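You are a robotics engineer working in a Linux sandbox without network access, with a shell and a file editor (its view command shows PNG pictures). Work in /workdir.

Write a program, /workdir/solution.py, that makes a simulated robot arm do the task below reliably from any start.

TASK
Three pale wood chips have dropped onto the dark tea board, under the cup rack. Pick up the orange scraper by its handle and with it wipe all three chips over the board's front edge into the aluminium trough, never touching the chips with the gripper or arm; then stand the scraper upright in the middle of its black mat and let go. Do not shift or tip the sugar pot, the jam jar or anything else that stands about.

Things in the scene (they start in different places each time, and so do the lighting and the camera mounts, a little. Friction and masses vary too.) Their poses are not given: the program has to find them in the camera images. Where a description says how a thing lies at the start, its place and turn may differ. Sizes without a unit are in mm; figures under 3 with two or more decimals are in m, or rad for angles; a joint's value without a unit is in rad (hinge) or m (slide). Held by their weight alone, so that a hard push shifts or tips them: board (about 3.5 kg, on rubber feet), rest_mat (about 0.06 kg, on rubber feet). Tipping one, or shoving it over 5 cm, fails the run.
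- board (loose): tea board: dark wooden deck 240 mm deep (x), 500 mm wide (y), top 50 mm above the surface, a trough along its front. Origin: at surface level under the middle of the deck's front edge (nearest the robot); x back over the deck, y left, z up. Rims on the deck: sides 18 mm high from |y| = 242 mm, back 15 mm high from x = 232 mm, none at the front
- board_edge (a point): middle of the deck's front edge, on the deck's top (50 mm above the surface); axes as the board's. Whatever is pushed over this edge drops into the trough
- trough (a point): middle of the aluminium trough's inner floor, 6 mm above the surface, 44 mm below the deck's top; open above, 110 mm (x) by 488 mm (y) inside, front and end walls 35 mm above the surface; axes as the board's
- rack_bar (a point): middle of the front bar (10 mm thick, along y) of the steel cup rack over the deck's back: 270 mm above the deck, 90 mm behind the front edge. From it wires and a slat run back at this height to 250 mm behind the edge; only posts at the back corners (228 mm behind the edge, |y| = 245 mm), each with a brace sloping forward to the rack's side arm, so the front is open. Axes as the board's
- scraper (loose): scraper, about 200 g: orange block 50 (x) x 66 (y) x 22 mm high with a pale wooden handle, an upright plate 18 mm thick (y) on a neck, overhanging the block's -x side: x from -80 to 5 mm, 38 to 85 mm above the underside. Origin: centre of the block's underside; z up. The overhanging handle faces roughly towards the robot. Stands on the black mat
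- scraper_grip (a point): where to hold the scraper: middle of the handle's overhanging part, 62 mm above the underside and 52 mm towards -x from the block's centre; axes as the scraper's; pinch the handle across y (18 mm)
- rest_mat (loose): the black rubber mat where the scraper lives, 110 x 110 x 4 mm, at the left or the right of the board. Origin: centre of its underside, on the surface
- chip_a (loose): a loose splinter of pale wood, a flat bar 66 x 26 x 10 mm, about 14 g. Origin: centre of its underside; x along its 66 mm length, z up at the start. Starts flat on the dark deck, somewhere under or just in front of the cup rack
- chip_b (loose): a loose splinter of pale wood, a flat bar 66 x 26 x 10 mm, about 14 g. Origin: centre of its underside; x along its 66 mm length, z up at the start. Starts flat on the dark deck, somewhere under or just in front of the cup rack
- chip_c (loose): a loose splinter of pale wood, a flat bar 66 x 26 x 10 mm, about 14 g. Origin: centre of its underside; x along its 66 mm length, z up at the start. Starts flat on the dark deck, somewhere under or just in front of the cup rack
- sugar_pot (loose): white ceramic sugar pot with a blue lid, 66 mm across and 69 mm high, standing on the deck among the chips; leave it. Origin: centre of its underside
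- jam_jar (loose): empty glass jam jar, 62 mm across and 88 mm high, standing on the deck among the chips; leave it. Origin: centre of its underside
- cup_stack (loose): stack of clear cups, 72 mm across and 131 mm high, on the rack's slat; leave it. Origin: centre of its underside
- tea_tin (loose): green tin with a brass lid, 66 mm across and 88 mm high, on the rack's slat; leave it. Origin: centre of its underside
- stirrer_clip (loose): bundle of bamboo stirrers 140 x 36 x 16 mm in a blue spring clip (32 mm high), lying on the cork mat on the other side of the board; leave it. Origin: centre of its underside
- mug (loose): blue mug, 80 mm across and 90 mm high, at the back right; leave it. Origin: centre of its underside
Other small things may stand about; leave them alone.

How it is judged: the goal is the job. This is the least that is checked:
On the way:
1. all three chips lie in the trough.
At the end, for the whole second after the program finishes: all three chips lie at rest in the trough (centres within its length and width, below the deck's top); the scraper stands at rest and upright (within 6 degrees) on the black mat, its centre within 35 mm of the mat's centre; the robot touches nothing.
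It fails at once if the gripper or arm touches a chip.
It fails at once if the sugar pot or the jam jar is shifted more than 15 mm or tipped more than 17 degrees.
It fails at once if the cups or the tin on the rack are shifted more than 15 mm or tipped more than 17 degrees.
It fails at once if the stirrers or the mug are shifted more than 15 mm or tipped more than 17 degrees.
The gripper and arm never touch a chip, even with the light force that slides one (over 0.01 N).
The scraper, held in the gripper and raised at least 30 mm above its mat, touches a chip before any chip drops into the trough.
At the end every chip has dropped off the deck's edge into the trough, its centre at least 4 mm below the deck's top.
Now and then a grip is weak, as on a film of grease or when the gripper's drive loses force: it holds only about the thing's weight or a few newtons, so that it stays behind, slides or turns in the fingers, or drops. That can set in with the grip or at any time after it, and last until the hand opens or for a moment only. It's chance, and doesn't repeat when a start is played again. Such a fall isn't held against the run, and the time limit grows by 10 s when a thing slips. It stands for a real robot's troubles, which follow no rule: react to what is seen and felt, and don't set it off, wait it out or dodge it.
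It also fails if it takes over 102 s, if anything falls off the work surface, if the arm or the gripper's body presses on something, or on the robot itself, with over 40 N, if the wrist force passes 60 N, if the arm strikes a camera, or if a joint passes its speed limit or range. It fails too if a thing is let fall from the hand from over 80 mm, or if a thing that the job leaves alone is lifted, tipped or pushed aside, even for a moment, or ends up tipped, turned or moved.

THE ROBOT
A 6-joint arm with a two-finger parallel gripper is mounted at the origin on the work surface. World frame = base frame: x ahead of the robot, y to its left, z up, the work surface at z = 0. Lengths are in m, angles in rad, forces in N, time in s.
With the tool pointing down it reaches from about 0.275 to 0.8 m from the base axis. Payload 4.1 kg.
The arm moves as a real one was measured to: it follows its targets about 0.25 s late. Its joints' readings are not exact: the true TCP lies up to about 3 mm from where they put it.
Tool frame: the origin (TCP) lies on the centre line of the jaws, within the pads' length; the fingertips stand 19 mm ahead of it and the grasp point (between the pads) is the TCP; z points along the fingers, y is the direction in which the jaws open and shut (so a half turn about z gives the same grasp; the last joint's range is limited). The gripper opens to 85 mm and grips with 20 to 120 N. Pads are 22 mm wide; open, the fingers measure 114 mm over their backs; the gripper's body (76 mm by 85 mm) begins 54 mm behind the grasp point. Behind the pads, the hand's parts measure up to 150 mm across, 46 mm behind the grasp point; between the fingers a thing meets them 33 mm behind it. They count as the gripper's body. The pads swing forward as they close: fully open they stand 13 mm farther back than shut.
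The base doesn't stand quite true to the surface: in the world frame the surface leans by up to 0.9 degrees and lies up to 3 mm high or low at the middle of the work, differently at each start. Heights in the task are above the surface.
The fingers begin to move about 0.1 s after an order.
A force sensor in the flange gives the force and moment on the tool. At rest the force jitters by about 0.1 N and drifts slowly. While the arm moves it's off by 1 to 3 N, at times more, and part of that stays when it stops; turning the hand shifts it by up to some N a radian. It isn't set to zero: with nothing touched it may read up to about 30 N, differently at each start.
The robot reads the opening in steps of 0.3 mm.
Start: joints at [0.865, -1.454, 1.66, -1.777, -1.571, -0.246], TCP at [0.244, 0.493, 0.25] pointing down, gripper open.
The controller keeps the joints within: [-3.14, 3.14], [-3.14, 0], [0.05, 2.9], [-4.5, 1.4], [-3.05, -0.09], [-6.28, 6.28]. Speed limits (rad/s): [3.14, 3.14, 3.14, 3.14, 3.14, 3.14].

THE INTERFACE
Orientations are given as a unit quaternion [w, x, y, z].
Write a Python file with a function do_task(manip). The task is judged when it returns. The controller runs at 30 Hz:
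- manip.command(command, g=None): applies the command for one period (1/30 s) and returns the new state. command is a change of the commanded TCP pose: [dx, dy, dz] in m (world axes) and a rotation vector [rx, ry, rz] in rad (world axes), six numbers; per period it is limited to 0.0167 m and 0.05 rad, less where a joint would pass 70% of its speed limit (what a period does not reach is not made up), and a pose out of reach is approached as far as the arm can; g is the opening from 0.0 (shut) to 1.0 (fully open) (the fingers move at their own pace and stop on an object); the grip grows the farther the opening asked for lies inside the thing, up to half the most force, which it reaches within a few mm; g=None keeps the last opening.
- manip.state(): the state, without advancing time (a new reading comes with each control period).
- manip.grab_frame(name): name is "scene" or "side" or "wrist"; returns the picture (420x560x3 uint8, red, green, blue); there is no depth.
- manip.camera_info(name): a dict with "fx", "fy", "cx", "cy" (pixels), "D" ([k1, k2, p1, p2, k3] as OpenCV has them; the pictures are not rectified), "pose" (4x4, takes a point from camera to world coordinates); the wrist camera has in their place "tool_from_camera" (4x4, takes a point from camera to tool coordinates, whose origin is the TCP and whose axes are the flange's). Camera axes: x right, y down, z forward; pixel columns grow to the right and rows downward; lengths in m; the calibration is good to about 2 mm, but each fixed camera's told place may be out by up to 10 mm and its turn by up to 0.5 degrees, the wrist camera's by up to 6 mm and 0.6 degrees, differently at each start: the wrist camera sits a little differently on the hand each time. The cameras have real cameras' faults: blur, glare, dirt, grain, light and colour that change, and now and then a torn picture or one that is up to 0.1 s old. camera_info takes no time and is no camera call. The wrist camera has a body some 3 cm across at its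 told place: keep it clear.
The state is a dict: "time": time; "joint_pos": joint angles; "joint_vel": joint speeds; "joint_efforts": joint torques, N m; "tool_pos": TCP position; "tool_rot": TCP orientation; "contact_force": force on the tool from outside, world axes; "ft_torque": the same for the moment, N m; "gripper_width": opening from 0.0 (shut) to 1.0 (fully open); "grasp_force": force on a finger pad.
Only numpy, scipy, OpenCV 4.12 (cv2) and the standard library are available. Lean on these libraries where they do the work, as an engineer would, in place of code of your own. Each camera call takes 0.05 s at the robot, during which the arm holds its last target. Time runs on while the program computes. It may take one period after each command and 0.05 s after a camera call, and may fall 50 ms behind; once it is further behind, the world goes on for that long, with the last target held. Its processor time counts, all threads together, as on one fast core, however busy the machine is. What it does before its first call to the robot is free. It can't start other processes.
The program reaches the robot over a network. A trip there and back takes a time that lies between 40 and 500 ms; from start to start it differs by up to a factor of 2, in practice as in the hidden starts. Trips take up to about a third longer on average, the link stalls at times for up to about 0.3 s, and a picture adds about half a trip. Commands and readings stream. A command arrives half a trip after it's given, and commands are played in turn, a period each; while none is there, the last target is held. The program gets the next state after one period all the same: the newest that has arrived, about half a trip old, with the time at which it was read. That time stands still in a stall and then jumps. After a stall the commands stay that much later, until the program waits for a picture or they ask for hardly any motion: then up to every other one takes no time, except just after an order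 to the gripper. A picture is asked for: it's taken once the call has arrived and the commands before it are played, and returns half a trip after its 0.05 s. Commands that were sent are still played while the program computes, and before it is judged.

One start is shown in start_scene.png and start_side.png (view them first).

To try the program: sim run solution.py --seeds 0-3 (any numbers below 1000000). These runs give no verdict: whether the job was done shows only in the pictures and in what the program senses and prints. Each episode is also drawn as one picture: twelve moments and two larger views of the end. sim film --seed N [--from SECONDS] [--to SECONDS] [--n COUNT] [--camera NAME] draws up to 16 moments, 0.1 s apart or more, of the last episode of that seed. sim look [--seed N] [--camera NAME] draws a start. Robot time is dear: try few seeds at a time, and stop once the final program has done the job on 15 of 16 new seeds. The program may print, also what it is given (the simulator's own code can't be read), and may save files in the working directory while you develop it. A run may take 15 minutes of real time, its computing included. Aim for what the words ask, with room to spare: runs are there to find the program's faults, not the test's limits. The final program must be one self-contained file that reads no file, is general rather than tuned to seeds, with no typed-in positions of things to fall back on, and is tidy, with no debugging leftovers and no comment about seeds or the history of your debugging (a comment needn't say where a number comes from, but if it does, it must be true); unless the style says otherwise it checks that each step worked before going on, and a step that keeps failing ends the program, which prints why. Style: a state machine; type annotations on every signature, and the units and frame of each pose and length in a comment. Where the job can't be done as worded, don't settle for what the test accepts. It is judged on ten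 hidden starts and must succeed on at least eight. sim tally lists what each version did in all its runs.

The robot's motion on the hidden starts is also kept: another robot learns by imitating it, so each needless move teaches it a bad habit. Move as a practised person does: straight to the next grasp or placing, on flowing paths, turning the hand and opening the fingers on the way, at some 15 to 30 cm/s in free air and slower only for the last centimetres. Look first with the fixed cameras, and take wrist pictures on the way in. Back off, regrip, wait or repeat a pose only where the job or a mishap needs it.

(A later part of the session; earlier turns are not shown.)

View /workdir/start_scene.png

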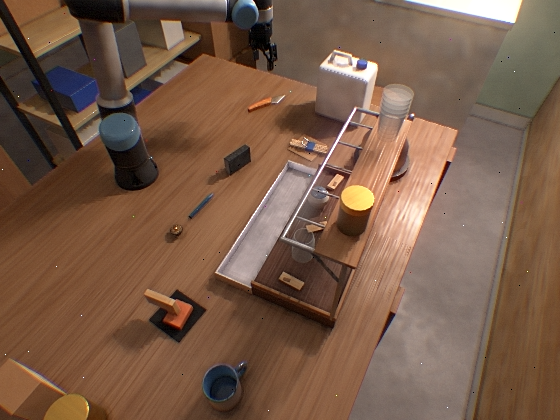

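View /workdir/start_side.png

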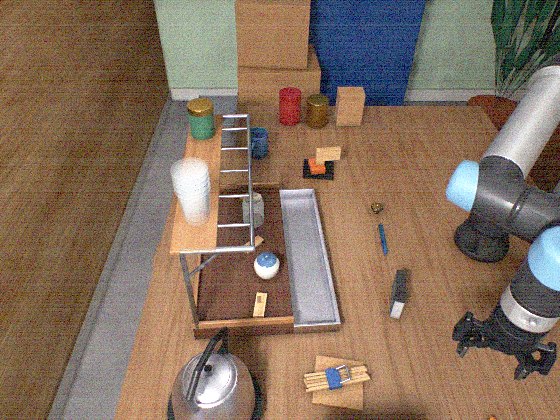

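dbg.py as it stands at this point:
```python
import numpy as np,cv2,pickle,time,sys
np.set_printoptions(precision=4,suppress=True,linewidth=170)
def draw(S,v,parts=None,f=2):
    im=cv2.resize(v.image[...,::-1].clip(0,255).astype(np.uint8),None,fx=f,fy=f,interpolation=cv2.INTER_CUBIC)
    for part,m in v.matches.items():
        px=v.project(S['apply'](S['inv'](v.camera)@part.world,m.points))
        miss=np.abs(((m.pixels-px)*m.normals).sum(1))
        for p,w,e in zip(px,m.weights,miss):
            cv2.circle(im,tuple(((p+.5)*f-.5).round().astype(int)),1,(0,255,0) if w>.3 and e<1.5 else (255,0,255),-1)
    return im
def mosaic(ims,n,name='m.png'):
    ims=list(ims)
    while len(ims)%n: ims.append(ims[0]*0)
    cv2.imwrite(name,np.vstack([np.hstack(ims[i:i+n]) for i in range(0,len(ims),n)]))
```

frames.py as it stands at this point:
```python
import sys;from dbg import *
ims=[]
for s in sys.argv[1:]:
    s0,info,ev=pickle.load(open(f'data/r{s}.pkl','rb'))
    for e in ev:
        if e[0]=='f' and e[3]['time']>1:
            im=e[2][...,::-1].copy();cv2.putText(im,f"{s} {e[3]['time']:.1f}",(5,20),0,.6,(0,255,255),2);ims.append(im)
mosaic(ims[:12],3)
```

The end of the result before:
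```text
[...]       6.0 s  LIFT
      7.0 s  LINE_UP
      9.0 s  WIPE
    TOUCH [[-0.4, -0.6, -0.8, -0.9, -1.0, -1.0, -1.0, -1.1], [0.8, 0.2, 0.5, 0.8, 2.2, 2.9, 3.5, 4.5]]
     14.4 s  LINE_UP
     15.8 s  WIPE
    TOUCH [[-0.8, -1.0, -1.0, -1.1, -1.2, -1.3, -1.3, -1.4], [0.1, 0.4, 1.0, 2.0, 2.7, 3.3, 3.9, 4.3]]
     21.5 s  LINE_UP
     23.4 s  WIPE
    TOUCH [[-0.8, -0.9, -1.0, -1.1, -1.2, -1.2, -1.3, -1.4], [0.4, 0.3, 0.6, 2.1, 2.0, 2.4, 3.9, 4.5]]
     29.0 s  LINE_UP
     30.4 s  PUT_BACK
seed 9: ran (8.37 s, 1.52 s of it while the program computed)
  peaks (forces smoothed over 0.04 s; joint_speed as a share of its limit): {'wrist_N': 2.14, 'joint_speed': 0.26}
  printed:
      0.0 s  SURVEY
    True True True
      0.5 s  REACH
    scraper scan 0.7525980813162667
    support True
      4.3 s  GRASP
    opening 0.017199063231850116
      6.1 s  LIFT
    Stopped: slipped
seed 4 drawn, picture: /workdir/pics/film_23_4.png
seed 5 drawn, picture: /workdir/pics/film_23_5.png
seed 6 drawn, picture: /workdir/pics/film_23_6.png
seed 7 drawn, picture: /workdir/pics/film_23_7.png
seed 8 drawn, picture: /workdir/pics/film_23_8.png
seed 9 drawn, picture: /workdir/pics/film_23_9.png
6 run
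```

```bash
cd /workdir; sed -n '/^seed 5:/,/^seed 6:/p;/^seed 7:/,/^seed 8:/p' last.txt | grep -v TOUCH | awk '!/cand/ || $3>0.1'; python3 - <<'E'
from dbg import *
ims=[]
for s,ks in ((5,[1,5,6,7,8,9]),(7,[1,6,7,8]),(9,[3,4])):
    s0,info,ev=pickle.load(open(f'data/r{s}.pkl','rb'));fr=[e for e in ev if e[0]=='f']
    for k in ks:
        e=fr[k];im=e[2][...,::-1].copy();cv2.putText(im,f"{s} {e[3]['time']:.1f}",(5,20),0,.6,(0,255,255),2);ims.append(im)
mosaic(ims,3)
for e in ev:
    if e[0]=='c' and e[3]['time']>5: s=e[3];print(round(s['time'],2),s['tool_pos'][2].round(4),round(s['gripper_width']*85,1),round(s['grasp_force'],1),s['contact_force'].round(1),s['ft_torque'].round(2))
E
```

View /workdir/m.png

```text
seed 5: ran (38.27 s, 2.1 s of it while the program computed)
  peaks (forces smoothed over 0.04 s; joint_speed as a share of its limit): {'wrist_N': 55.36, 'joint_speed': 0.27}
  printed:
    KEY b2f4ff
      0.0 s  SURVEY
    True True True
       cand 0.23 0.5 [56.  0.]
       cand 0.12 0.41 [74. 92.]
       cand 0.1 0.23 [ 58. 106.]
      0.7 s  REACH
    scraper scan 0.7689136777605329
    support True
      4.0 s  GRASP
    opening 0.017199063231850116
      5.8 s  LIFT
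    held support 0.5617879033088684
    held [ 0.0004 -0.      0.0006]
      6.8 s  LINE_UP
    held support 0.5750724077224731
    held [-0.0001 -0.      0.0005]
       cand 0.55 0.53 [70. 90.]
       cand 0.35 0.46 [48.  2.]
       cand 0.33 0.38 [  54. -190.]
       cand 0.14 0.41 [  8. 190.]
    vessel (48, 0.88) [ 69. 189.]
    vessel (45, 0.87) [  90. -104.]
      8.8 s  WIPE
     14.4 s  LINE_UP
    held support 0.5874695777893066
    held [-0.      0.      0.0005]
       cand 0.34 0.41 [54.  0.]
       cand 0.33 0.46 [  64. -192.]
       cand 0.14 0.4 [ 12. 188.]
       cand 0.1 0.44 [ 26. -12.]
    vessel (48, 0.74) [ 69. 190.]
    vessel (48, 0.96) [  92. -103.]
     15.7 s  WIPE
     20.8 s  LINE_UP
    held support 0.5991406440734863
    held [-0.0001 -0.      0.0004]
       cand 0.14 0.2 [148. 216.]
       cand 0.09 0.42 [  8. 196.]
    vessel (48, 0.81) [ 69. 190.]
    vessel (27, 1.0) [  93. -102.]
     22.4 s  WIPE
     27.0 s  LINE_UP
    held support 0.6106569766998291
    held [ 0.0003 -0.      0.0005]
       cand 0.32 0.34 [150. 208.]
    vessel (48, 0.05) [ 69. 190.]
    vessel (16, 1.0) [  93. -102.]
     28.1 s  WIPE
     34.4 s  LINE_UP
    held support 0.47388955950737
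    held None
    Stopped: slipped
seed 6: ran (40.71 s, 1.9 s of it while the program computed)
seed 7: ran (44.73 s, 2.28 s of it while the program computed)
  peaks (forces smoothed over 0.04 s; joint_speed as a share of its limit): {'wrist_N': 7.86, 'joint_speed': 0.33}
  printed:
    KEY f3c7b8
      0.0 s  SURVEY
    True True True
       cand 0.24 0.44 [  62. -198.]
       cand 0.19 0.52 [ 62. 104.]
       cand 0.12 0.21 [  76. -104.]
      0.6 s  REACH
    scraper scan 0.8335725227288441
    support True
      6.0 s  GRASP
    opening 0.017199063231850116
      7.8 s  LIFT
    held support 0.8990825414657593
    held [-0.0006 -0.      0.0004]
      8.8 s  LINE_UP
    held support 0.9357798099517822
    held [-0.0004 -0.      0.0007]
       cand 0.44 0.64 [ 82. -98.]
       cand 0.4 0.62 [ 68. 112.]
       cand 0.37 0.46 [  64. -196.]
    vessel None [ 53. 201.]
    vessel (48, 0.94) [77. -1.]
     10.6 s  WIPE
     16.1 s  LINE_UP
    held support 0.9357316493988037
    held [-0.0002 -0.      0.0007]
       cand 0.55 0.62 [ 64. 104.]
       cand 0.46 0.6 [  80. -100.]
    vessel (23, 0.39) [ 54. 201.]
    vessel (48, 0.95) [77. -0.]
     17.4 s  WIPE
     23.1 s  LINE_UP
    held support 0.9449541568756104
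    held [-0.      0.      0.0008]
       cand 0.53 0.65 [ 62. 102.]
       cand 0.1 0.2 [ 10. 192.]
    vessel (48, 0.83) [ 54. 201.]
    vessel (48, 0.98) [77. -0.]
     24.8 s  WIPE
     30.1 s  LINE_UP
    held support 0.9530100226402283
    held [0.0001 0.     0.0008]
    vessel (48, 0.81) [ 54. 201.]
    vessel (48, 0.96) [77. -0.]
     31.3 s  WIPE
     36.3 s  LINE_UP
    held support 0.9400657415390015
    held [ 0.0001 -0.      0.0008]
    vessel (48, 0.06) [ 54. 201.]
    vessel (48, 0.96) [77. -0.]
     37.6 s  PUT_BACK
seed 8: ran (37.24 s, 1.97 s of it while the program computed)
5.03 0.1046 45.9 0.0 [-6.6 -5.8 -6.4] [-0.04  0.81  0.17]
5.07 0.1012 45.9 0.0 [-7.1 -4.6 -5.7] [-0.04  0.81  0.17]
5.1 0.0978 45.9 0.0 [-6.7 -5.2 -5.2] [-0.03  0.82  0.17]
5.13 0.0946 45.9 0.0 [-7.8 -5.4 -5.3] [-0.04  0.81  0.18]
5.17 0.0914 45.9 0.0 [-7.2 -5.  -5. ] [-0.03  0.81  0.16]
5.21 0.0877 45.9 0.0 [-7.  -5.2 -5.2] [-0.03  0.82  0.17]
5.22 0.0862 45.9 0.0 [-6.2 -5.  -5.9] [-0.03  0.81  0.16]
5.25 0.0842 45.9 0.0 [-7.2 -5.7 -5.7] [-0.04  0.81  0.18]
5.31 0.0797 45.9 0.0 [-6.5 -5.4 -7.6] [-0.04  0.8   0.17]
5.33 0.078 45.9 0.0 [-6.7 -5.8 -6.4] [-0.04  0.81  0.18]
5.35 0.077 45.9 0.0 [-6.8 -4.7 -6.3] [-0.03  0.81  0.17]
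5.41 0.0738 45.9 0.0 [-6.1 -5.2 -5.4] [-0.02  0.82  0.16]
5.43 0.0727 45.9 0.0 [-6.8 -5.1 -6.2] [-0.04  0.83  0.18]
5.47 0.0713 45.9 0.0 [-7.4 -5.6 -6.2] [-0.04  0.81  0.19]
5.5 0.0705 45.9 0.0 [-8.2 -5.2 -5.9] [-0.03  0.82  0.18]
5.54 0.0695 45.9 0.0 [-6.9 -5.3 -5.6] [-0.03  0.82  0.18]
5.55 0.0694 45.9 0.0 [-6.8 -5.2 -5.4] [-0.04  0.82  0.18]
5.6 0.0686 45.9 0.0 [-7.6 -4.6 -5.2] [-0.03  0.83  0.17]
5.63 0.0682 45.9 0.0 [-7.7 -4.9 -5.1] [-0.03  0.82  0.17]
5.67 0.0679 45.9 0.0 [-7.  -5.2 -5.7] [-0.03  0.82  0.17]
5.71 0.0677 45.9 0.0 [-7.  -5.5 -5.8] [-0.04  0.81  0.17]
5.74 0.0675 45.9 0.0 [-6.8 -5.3 -5.7] [-0.03  0.82  0.17]
5.77 0.0674 45.9 0.0 [-6.7 -5.  -5.4] [-0.03  0.82  0.16]
5.8 0.0673 45.5 0.0 [-6.9 -5.1 -5.8] [-0.03  0.82  0.17]
5.83 0.0672 41.4 0.0 [-7.2 -5.2 -6.1] [-0.04  0.82  0.17]
5.85 0.0672 38.9 0.0 [-7.4 -5.  -6. ] [-0.04  0.81  0.18]
5.89 0.0671 32.8 0.0 [-7.4 -5.5 -6.3] [-0.04  0.81  0.17]
5.93 0.0671 26.4 0.0 [-7.6 -5.3 -5.9] [-0.04  0.81  0.17]
5.95 0.0671 24.2 0.0 [-7.3 -5.1 -5.7] [-0.04  0.82  0.17]
6.0 0.0671 17.2 61.0 [-8.  -5.2 -0.8] [0.13 0.25 0.26]
6.03 0.0672 17.2 58.8 [-8.3 -5.1 -4.3] [0.03 0.79 0.19]
6.08 0.0672 17.2 58.9 [-8.5 -5.1 -4.2] [0.01 0.79 0.17]
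6.1 0.0672 17.2 58.9 [-8.5 -5.  -4. ] [-0.    0.8   0.17]
6.13 0.0672 17.2 58.9 [-8.7 -5.2 -4. ] [-0.01  0.82  0.16]
6.16 0.0672 17.2 58.9 [-8.7 -5.2 -4.1] [-0.01  0.82  0.16]
6.19 0.0672 17.2 58.9 [-7.8 -4.2 -4.8] [0.18 0.76 0.25]
6.22 0.0672 17.2 59.0 [-8.2 -4.7 -4.2] [0.1  0.77 0.19]
6.27 0.0671 17.5 24.5 [-6.7 -4.2 -6. ] [0.25 0.73 0.31]
6.3 0.0671 17.8 14.4 [-6.9 -4.3 -5.8] [0.27 0.71 0.32]
6.33 0.0671 17.8 12.2 [-7.1 -4.4 -6.1] [0.23 0.75 0.31]
6.35 0.0671 17.8 11.9 [-7.1 -4.6 -6.2] [0.2  0.79 0.29]
6.41 0.0674 17.8 11.6 [-7.  -4.7 -7.4] [0.06 0.91 0.21]
6.43 0.0677 17.8 11.5 [-6.7 -4.8 -7.4] [0.04 0.91 0.19]
6.47 0.0684 17.8 11.5 [-6.6 -4.9 -7.7] [0.04 0.92 0.19]
6.51 0.0699 17.8 11.3 [-5.7 -3.9 -7.4] [0.04 0.94 0.18]
6.52 0.0703 17.8 11.3 [-5.8 -4.1 -7.7] [0.04 0.94 0.2 ]
6.55 0.0721 17.8 11.0 [-6.6 -3.8 -7.7] [0.06 0.93 0.21]
6.58 0.0745 17.8 10.4 [-7.4 -4.1 -8.1] [0.08 0.95 0.23]
6.62 0.0783 17.8 9.2 [-7.5 -3.8 -7.7] [0.09 0.95 0.23]
6.67 0.0829 17.8 7.4 [-7.8 -3.5 -7.2] [0.05 0.94 0.18]
6.7 0.0873 17.8 6.2 [-6.5 -5.2 -7.6] [0.01 0.9  0.16]
6.74 0.0933 17.8 7.7 [-7.1 -5.4 -7.6] [-0.05  0.9   0.13]
6.78 0.0985 17.5 10.2 [-7.5 -5.7 -7.5] [-0.07  0.92  0.13]
6.79 0.1011 17.2 10.7 [-7.4 -5.1 -7.8] [-0.07  0.92  0.12]
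```

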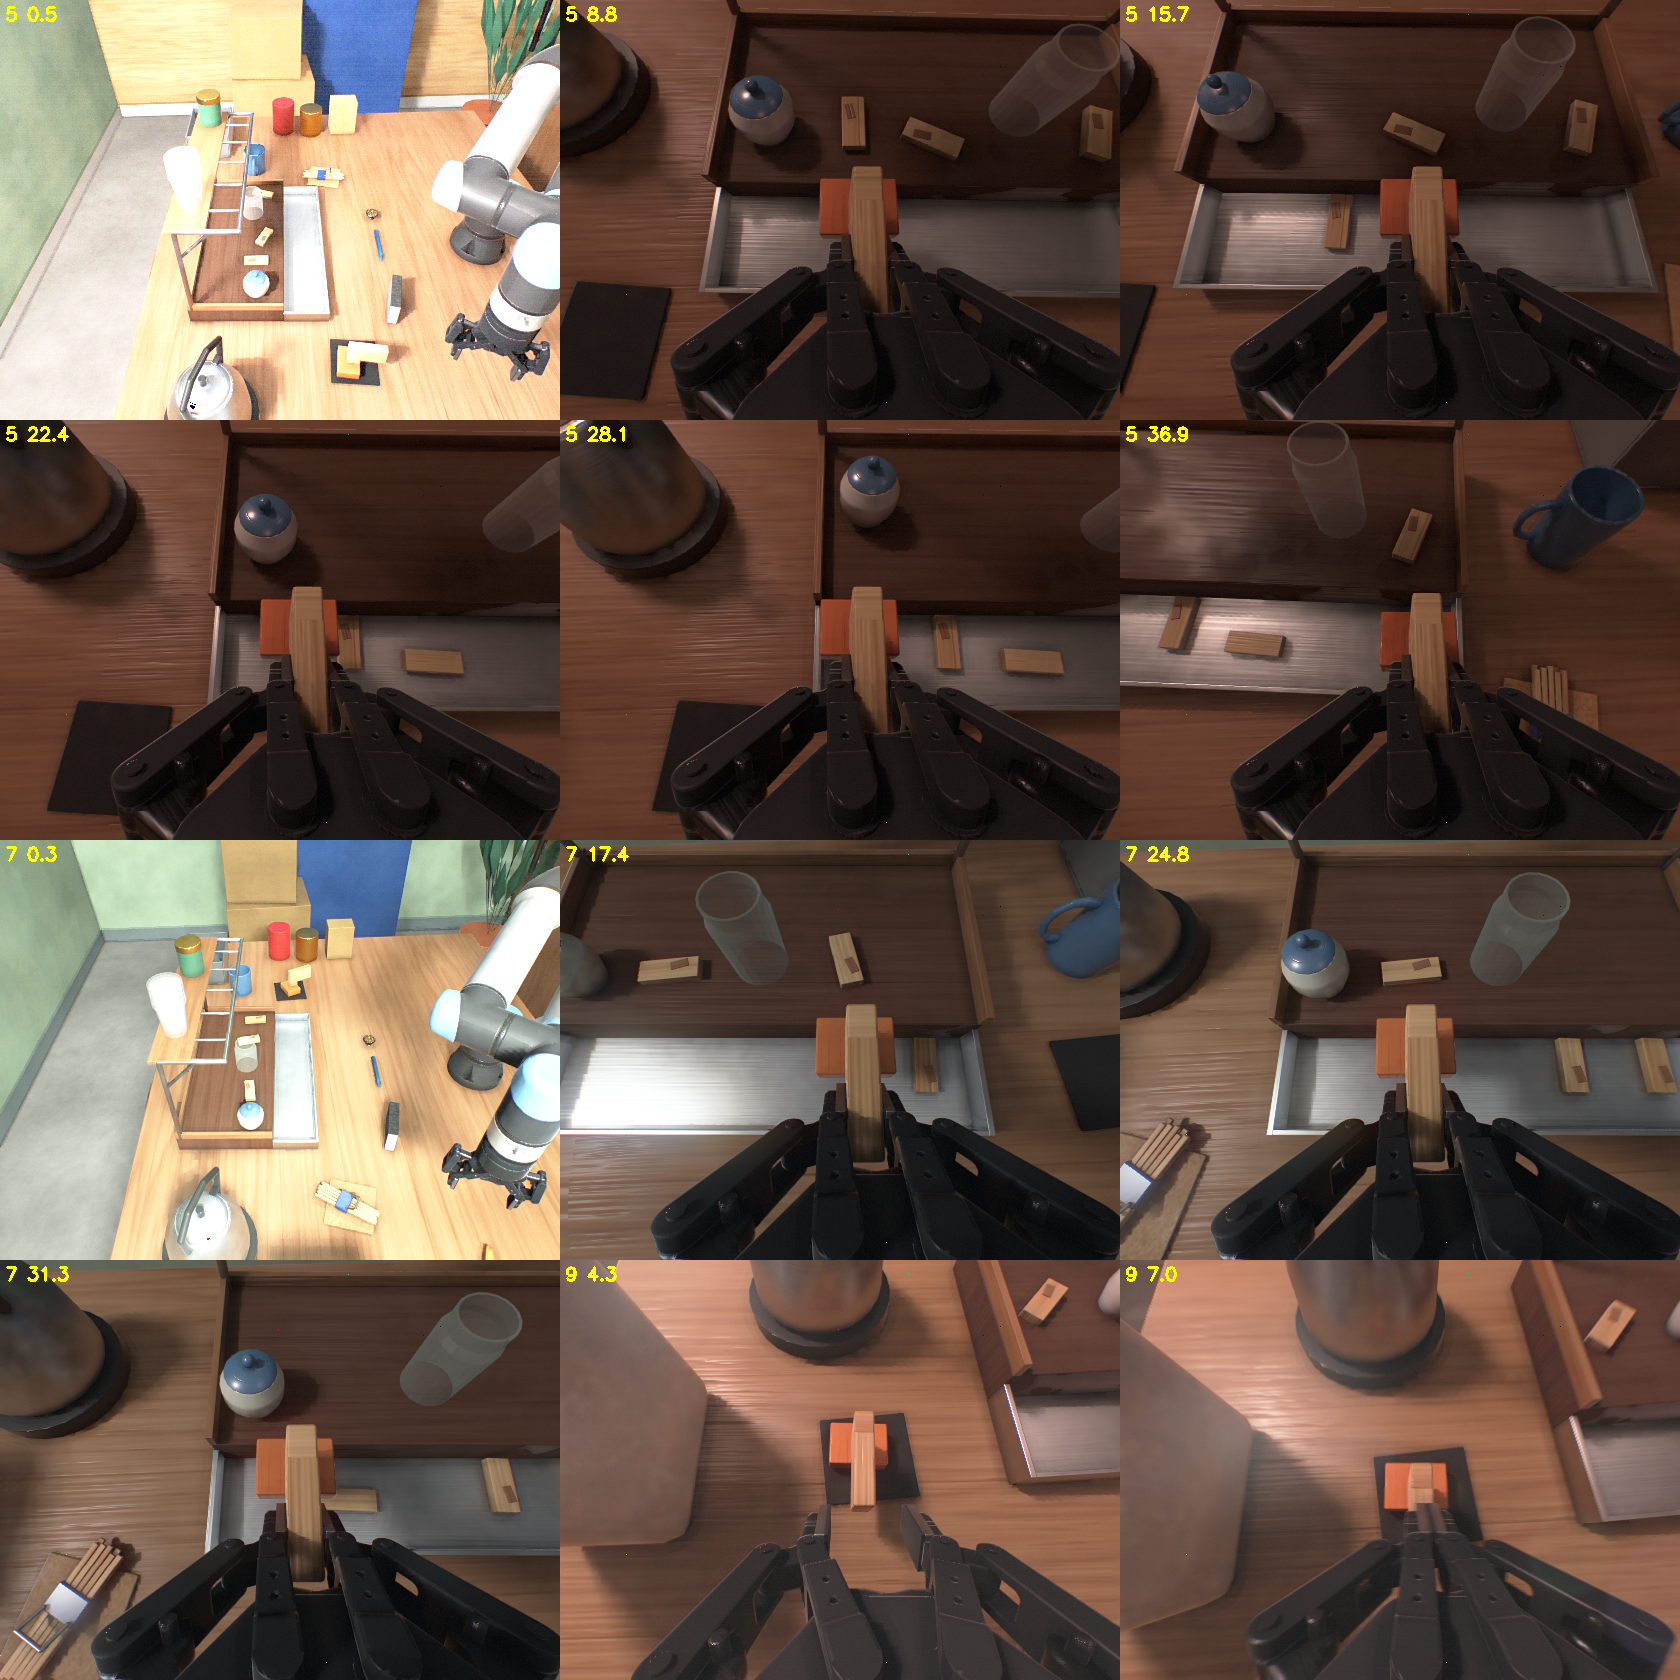

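```bash
cd /workdir; cat > replay.py <<'E'
exec(open('solution.py').read())
from dbg import *
def load(s):
    s0,info,ev=pickle.load(open(f'data/r{s}.pkl','rb'))
    class M:
        def state(_): return M.st
        def camera_info(_,n): return info[n]
        def grab_frame(_,n): return M.im
    M.st=s0;job=Job(M());T=job.arm.target.copy();fr=[];touch=[]
    for k,e in enumerate(ev):
        if e[0]=='c':
            T=T.copy();T[:3,3]+=e[1][:3];T[:3,:3]=pose(rotvec=e[1][3:])[:3,:3]@T[:3,:3]
            if 1e-4*.9<np.linalg.norm(e[1][:3])<1.6e-4 and e[1][2]<-.9e-4 and k+1<len(ev) and ev[k+1][0]=='c' and ev[k+1][1][2]>=-1e-9 and abs(ev[k-3][1][2]-e[1][2])<1e-7: touch.append((len(fr),e[3]))
        else: fr.append((e,T))
    def look(k):
        e,T=fr[k];M.st=e[3];M.im=e[2];job.arm.target=T;return job.look(e[1])
    return job,look,fr,dict(touch)
E
cat > t4.py <<'E'
exec(open('replay.py').read())
ims=[]
for s in (5,6,4):
    job,look,fr,touch=load(s);sc=job.scene
    V=[look(0),look(1)];w=look(2);sc.calibrate_wrist(w);sc.find_board(V);sc.find_mat(V);sc.first_look_at_deck(V[1])
    ims.append(draw(globals(),w,f=3)[600:1100,560:1260]);print(sc.mount.correction)
    w=look(3);sc.confirm_scraper(w);ims.append(draw(globals(),w,f=3)[400:900,560:1260])
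    w=look(4);sc.locate_held(w,inv(GRIP));ims.append(draw(globals(),w,f=3)[450:950,560:1260]);print(sc.mount.correction)
mosaic(ims,3)
E
python3 t4.py | grep -v cand
```

View /workdir/m.png

```text
[-0.0018  0.0042  0.0011  0.0004  0.0019  0.0061]
scraper scan 0.7689136777605329
held support 0.5617879033088684
[-0.0024  0.0046  0.0009  0.0026  0.0051  0.0039]
[-0.0018 -0.0011  0.0064  0.002   0.0001  0.0025]
scraper scan 0.8172880581447056
held support 0.901013195514679
[-0.0025 -0.0006  0.0063  0.0054  0.0035 -0.0011]
[-0.0003  0.0015 -0.0015  0.0006  0.0017  0.0047]
scraper scan 0.9211669516774406
held support 0.9103097915649414
[ 0.0001  0.0016 -0.0016  0.001   0.0005  0.0061]
```

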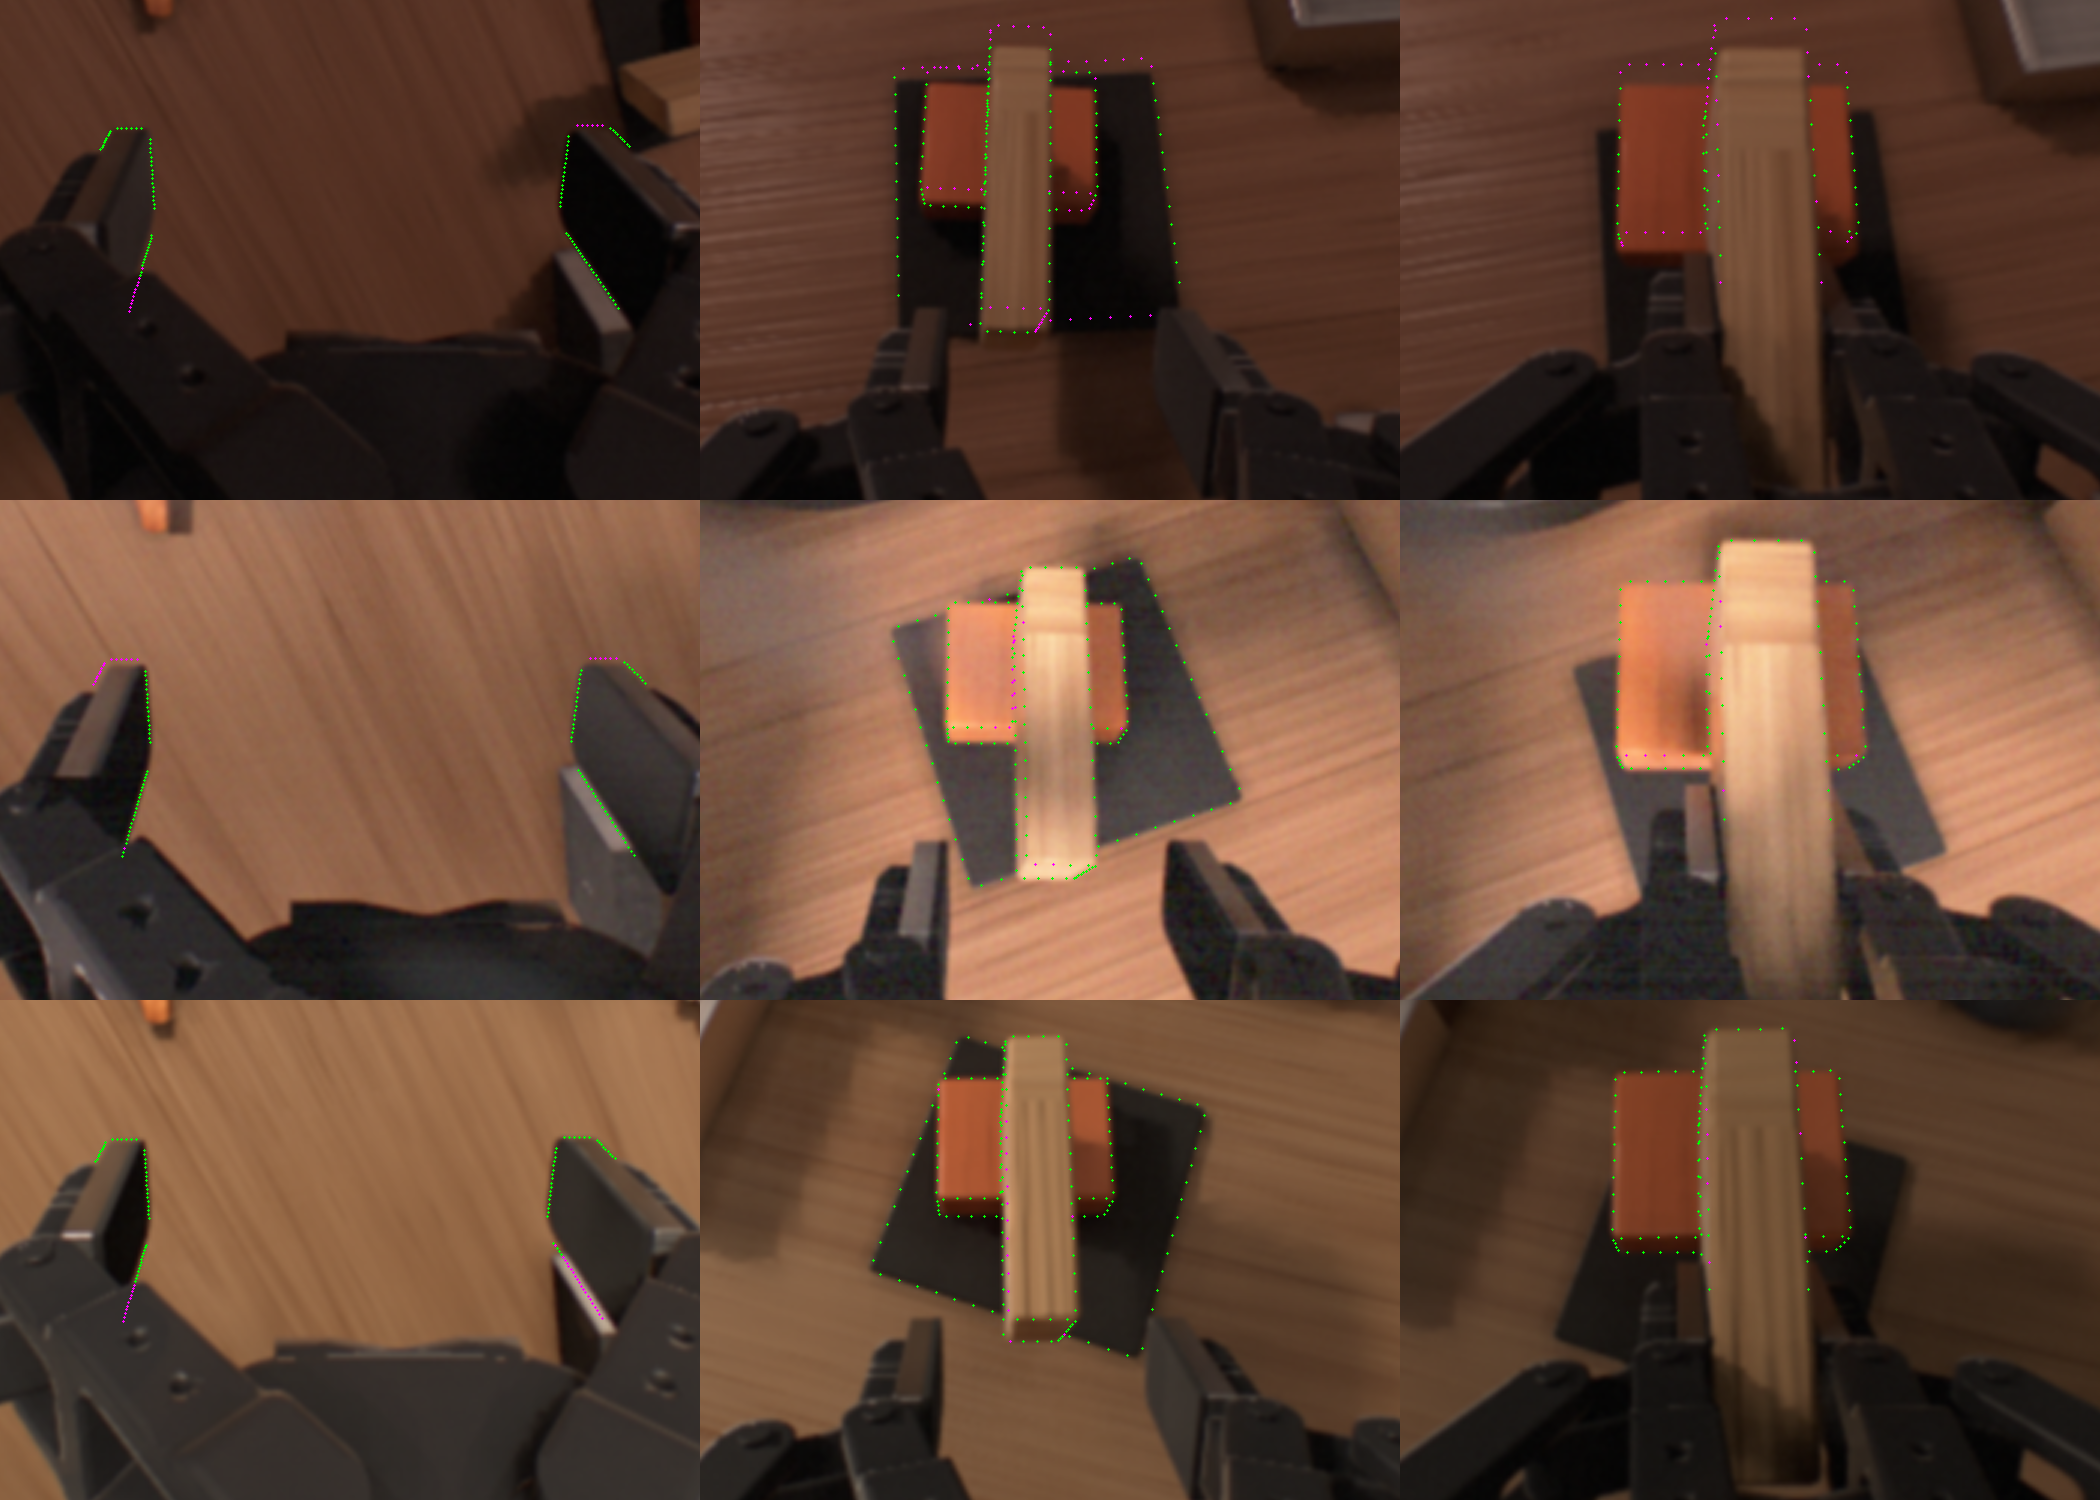

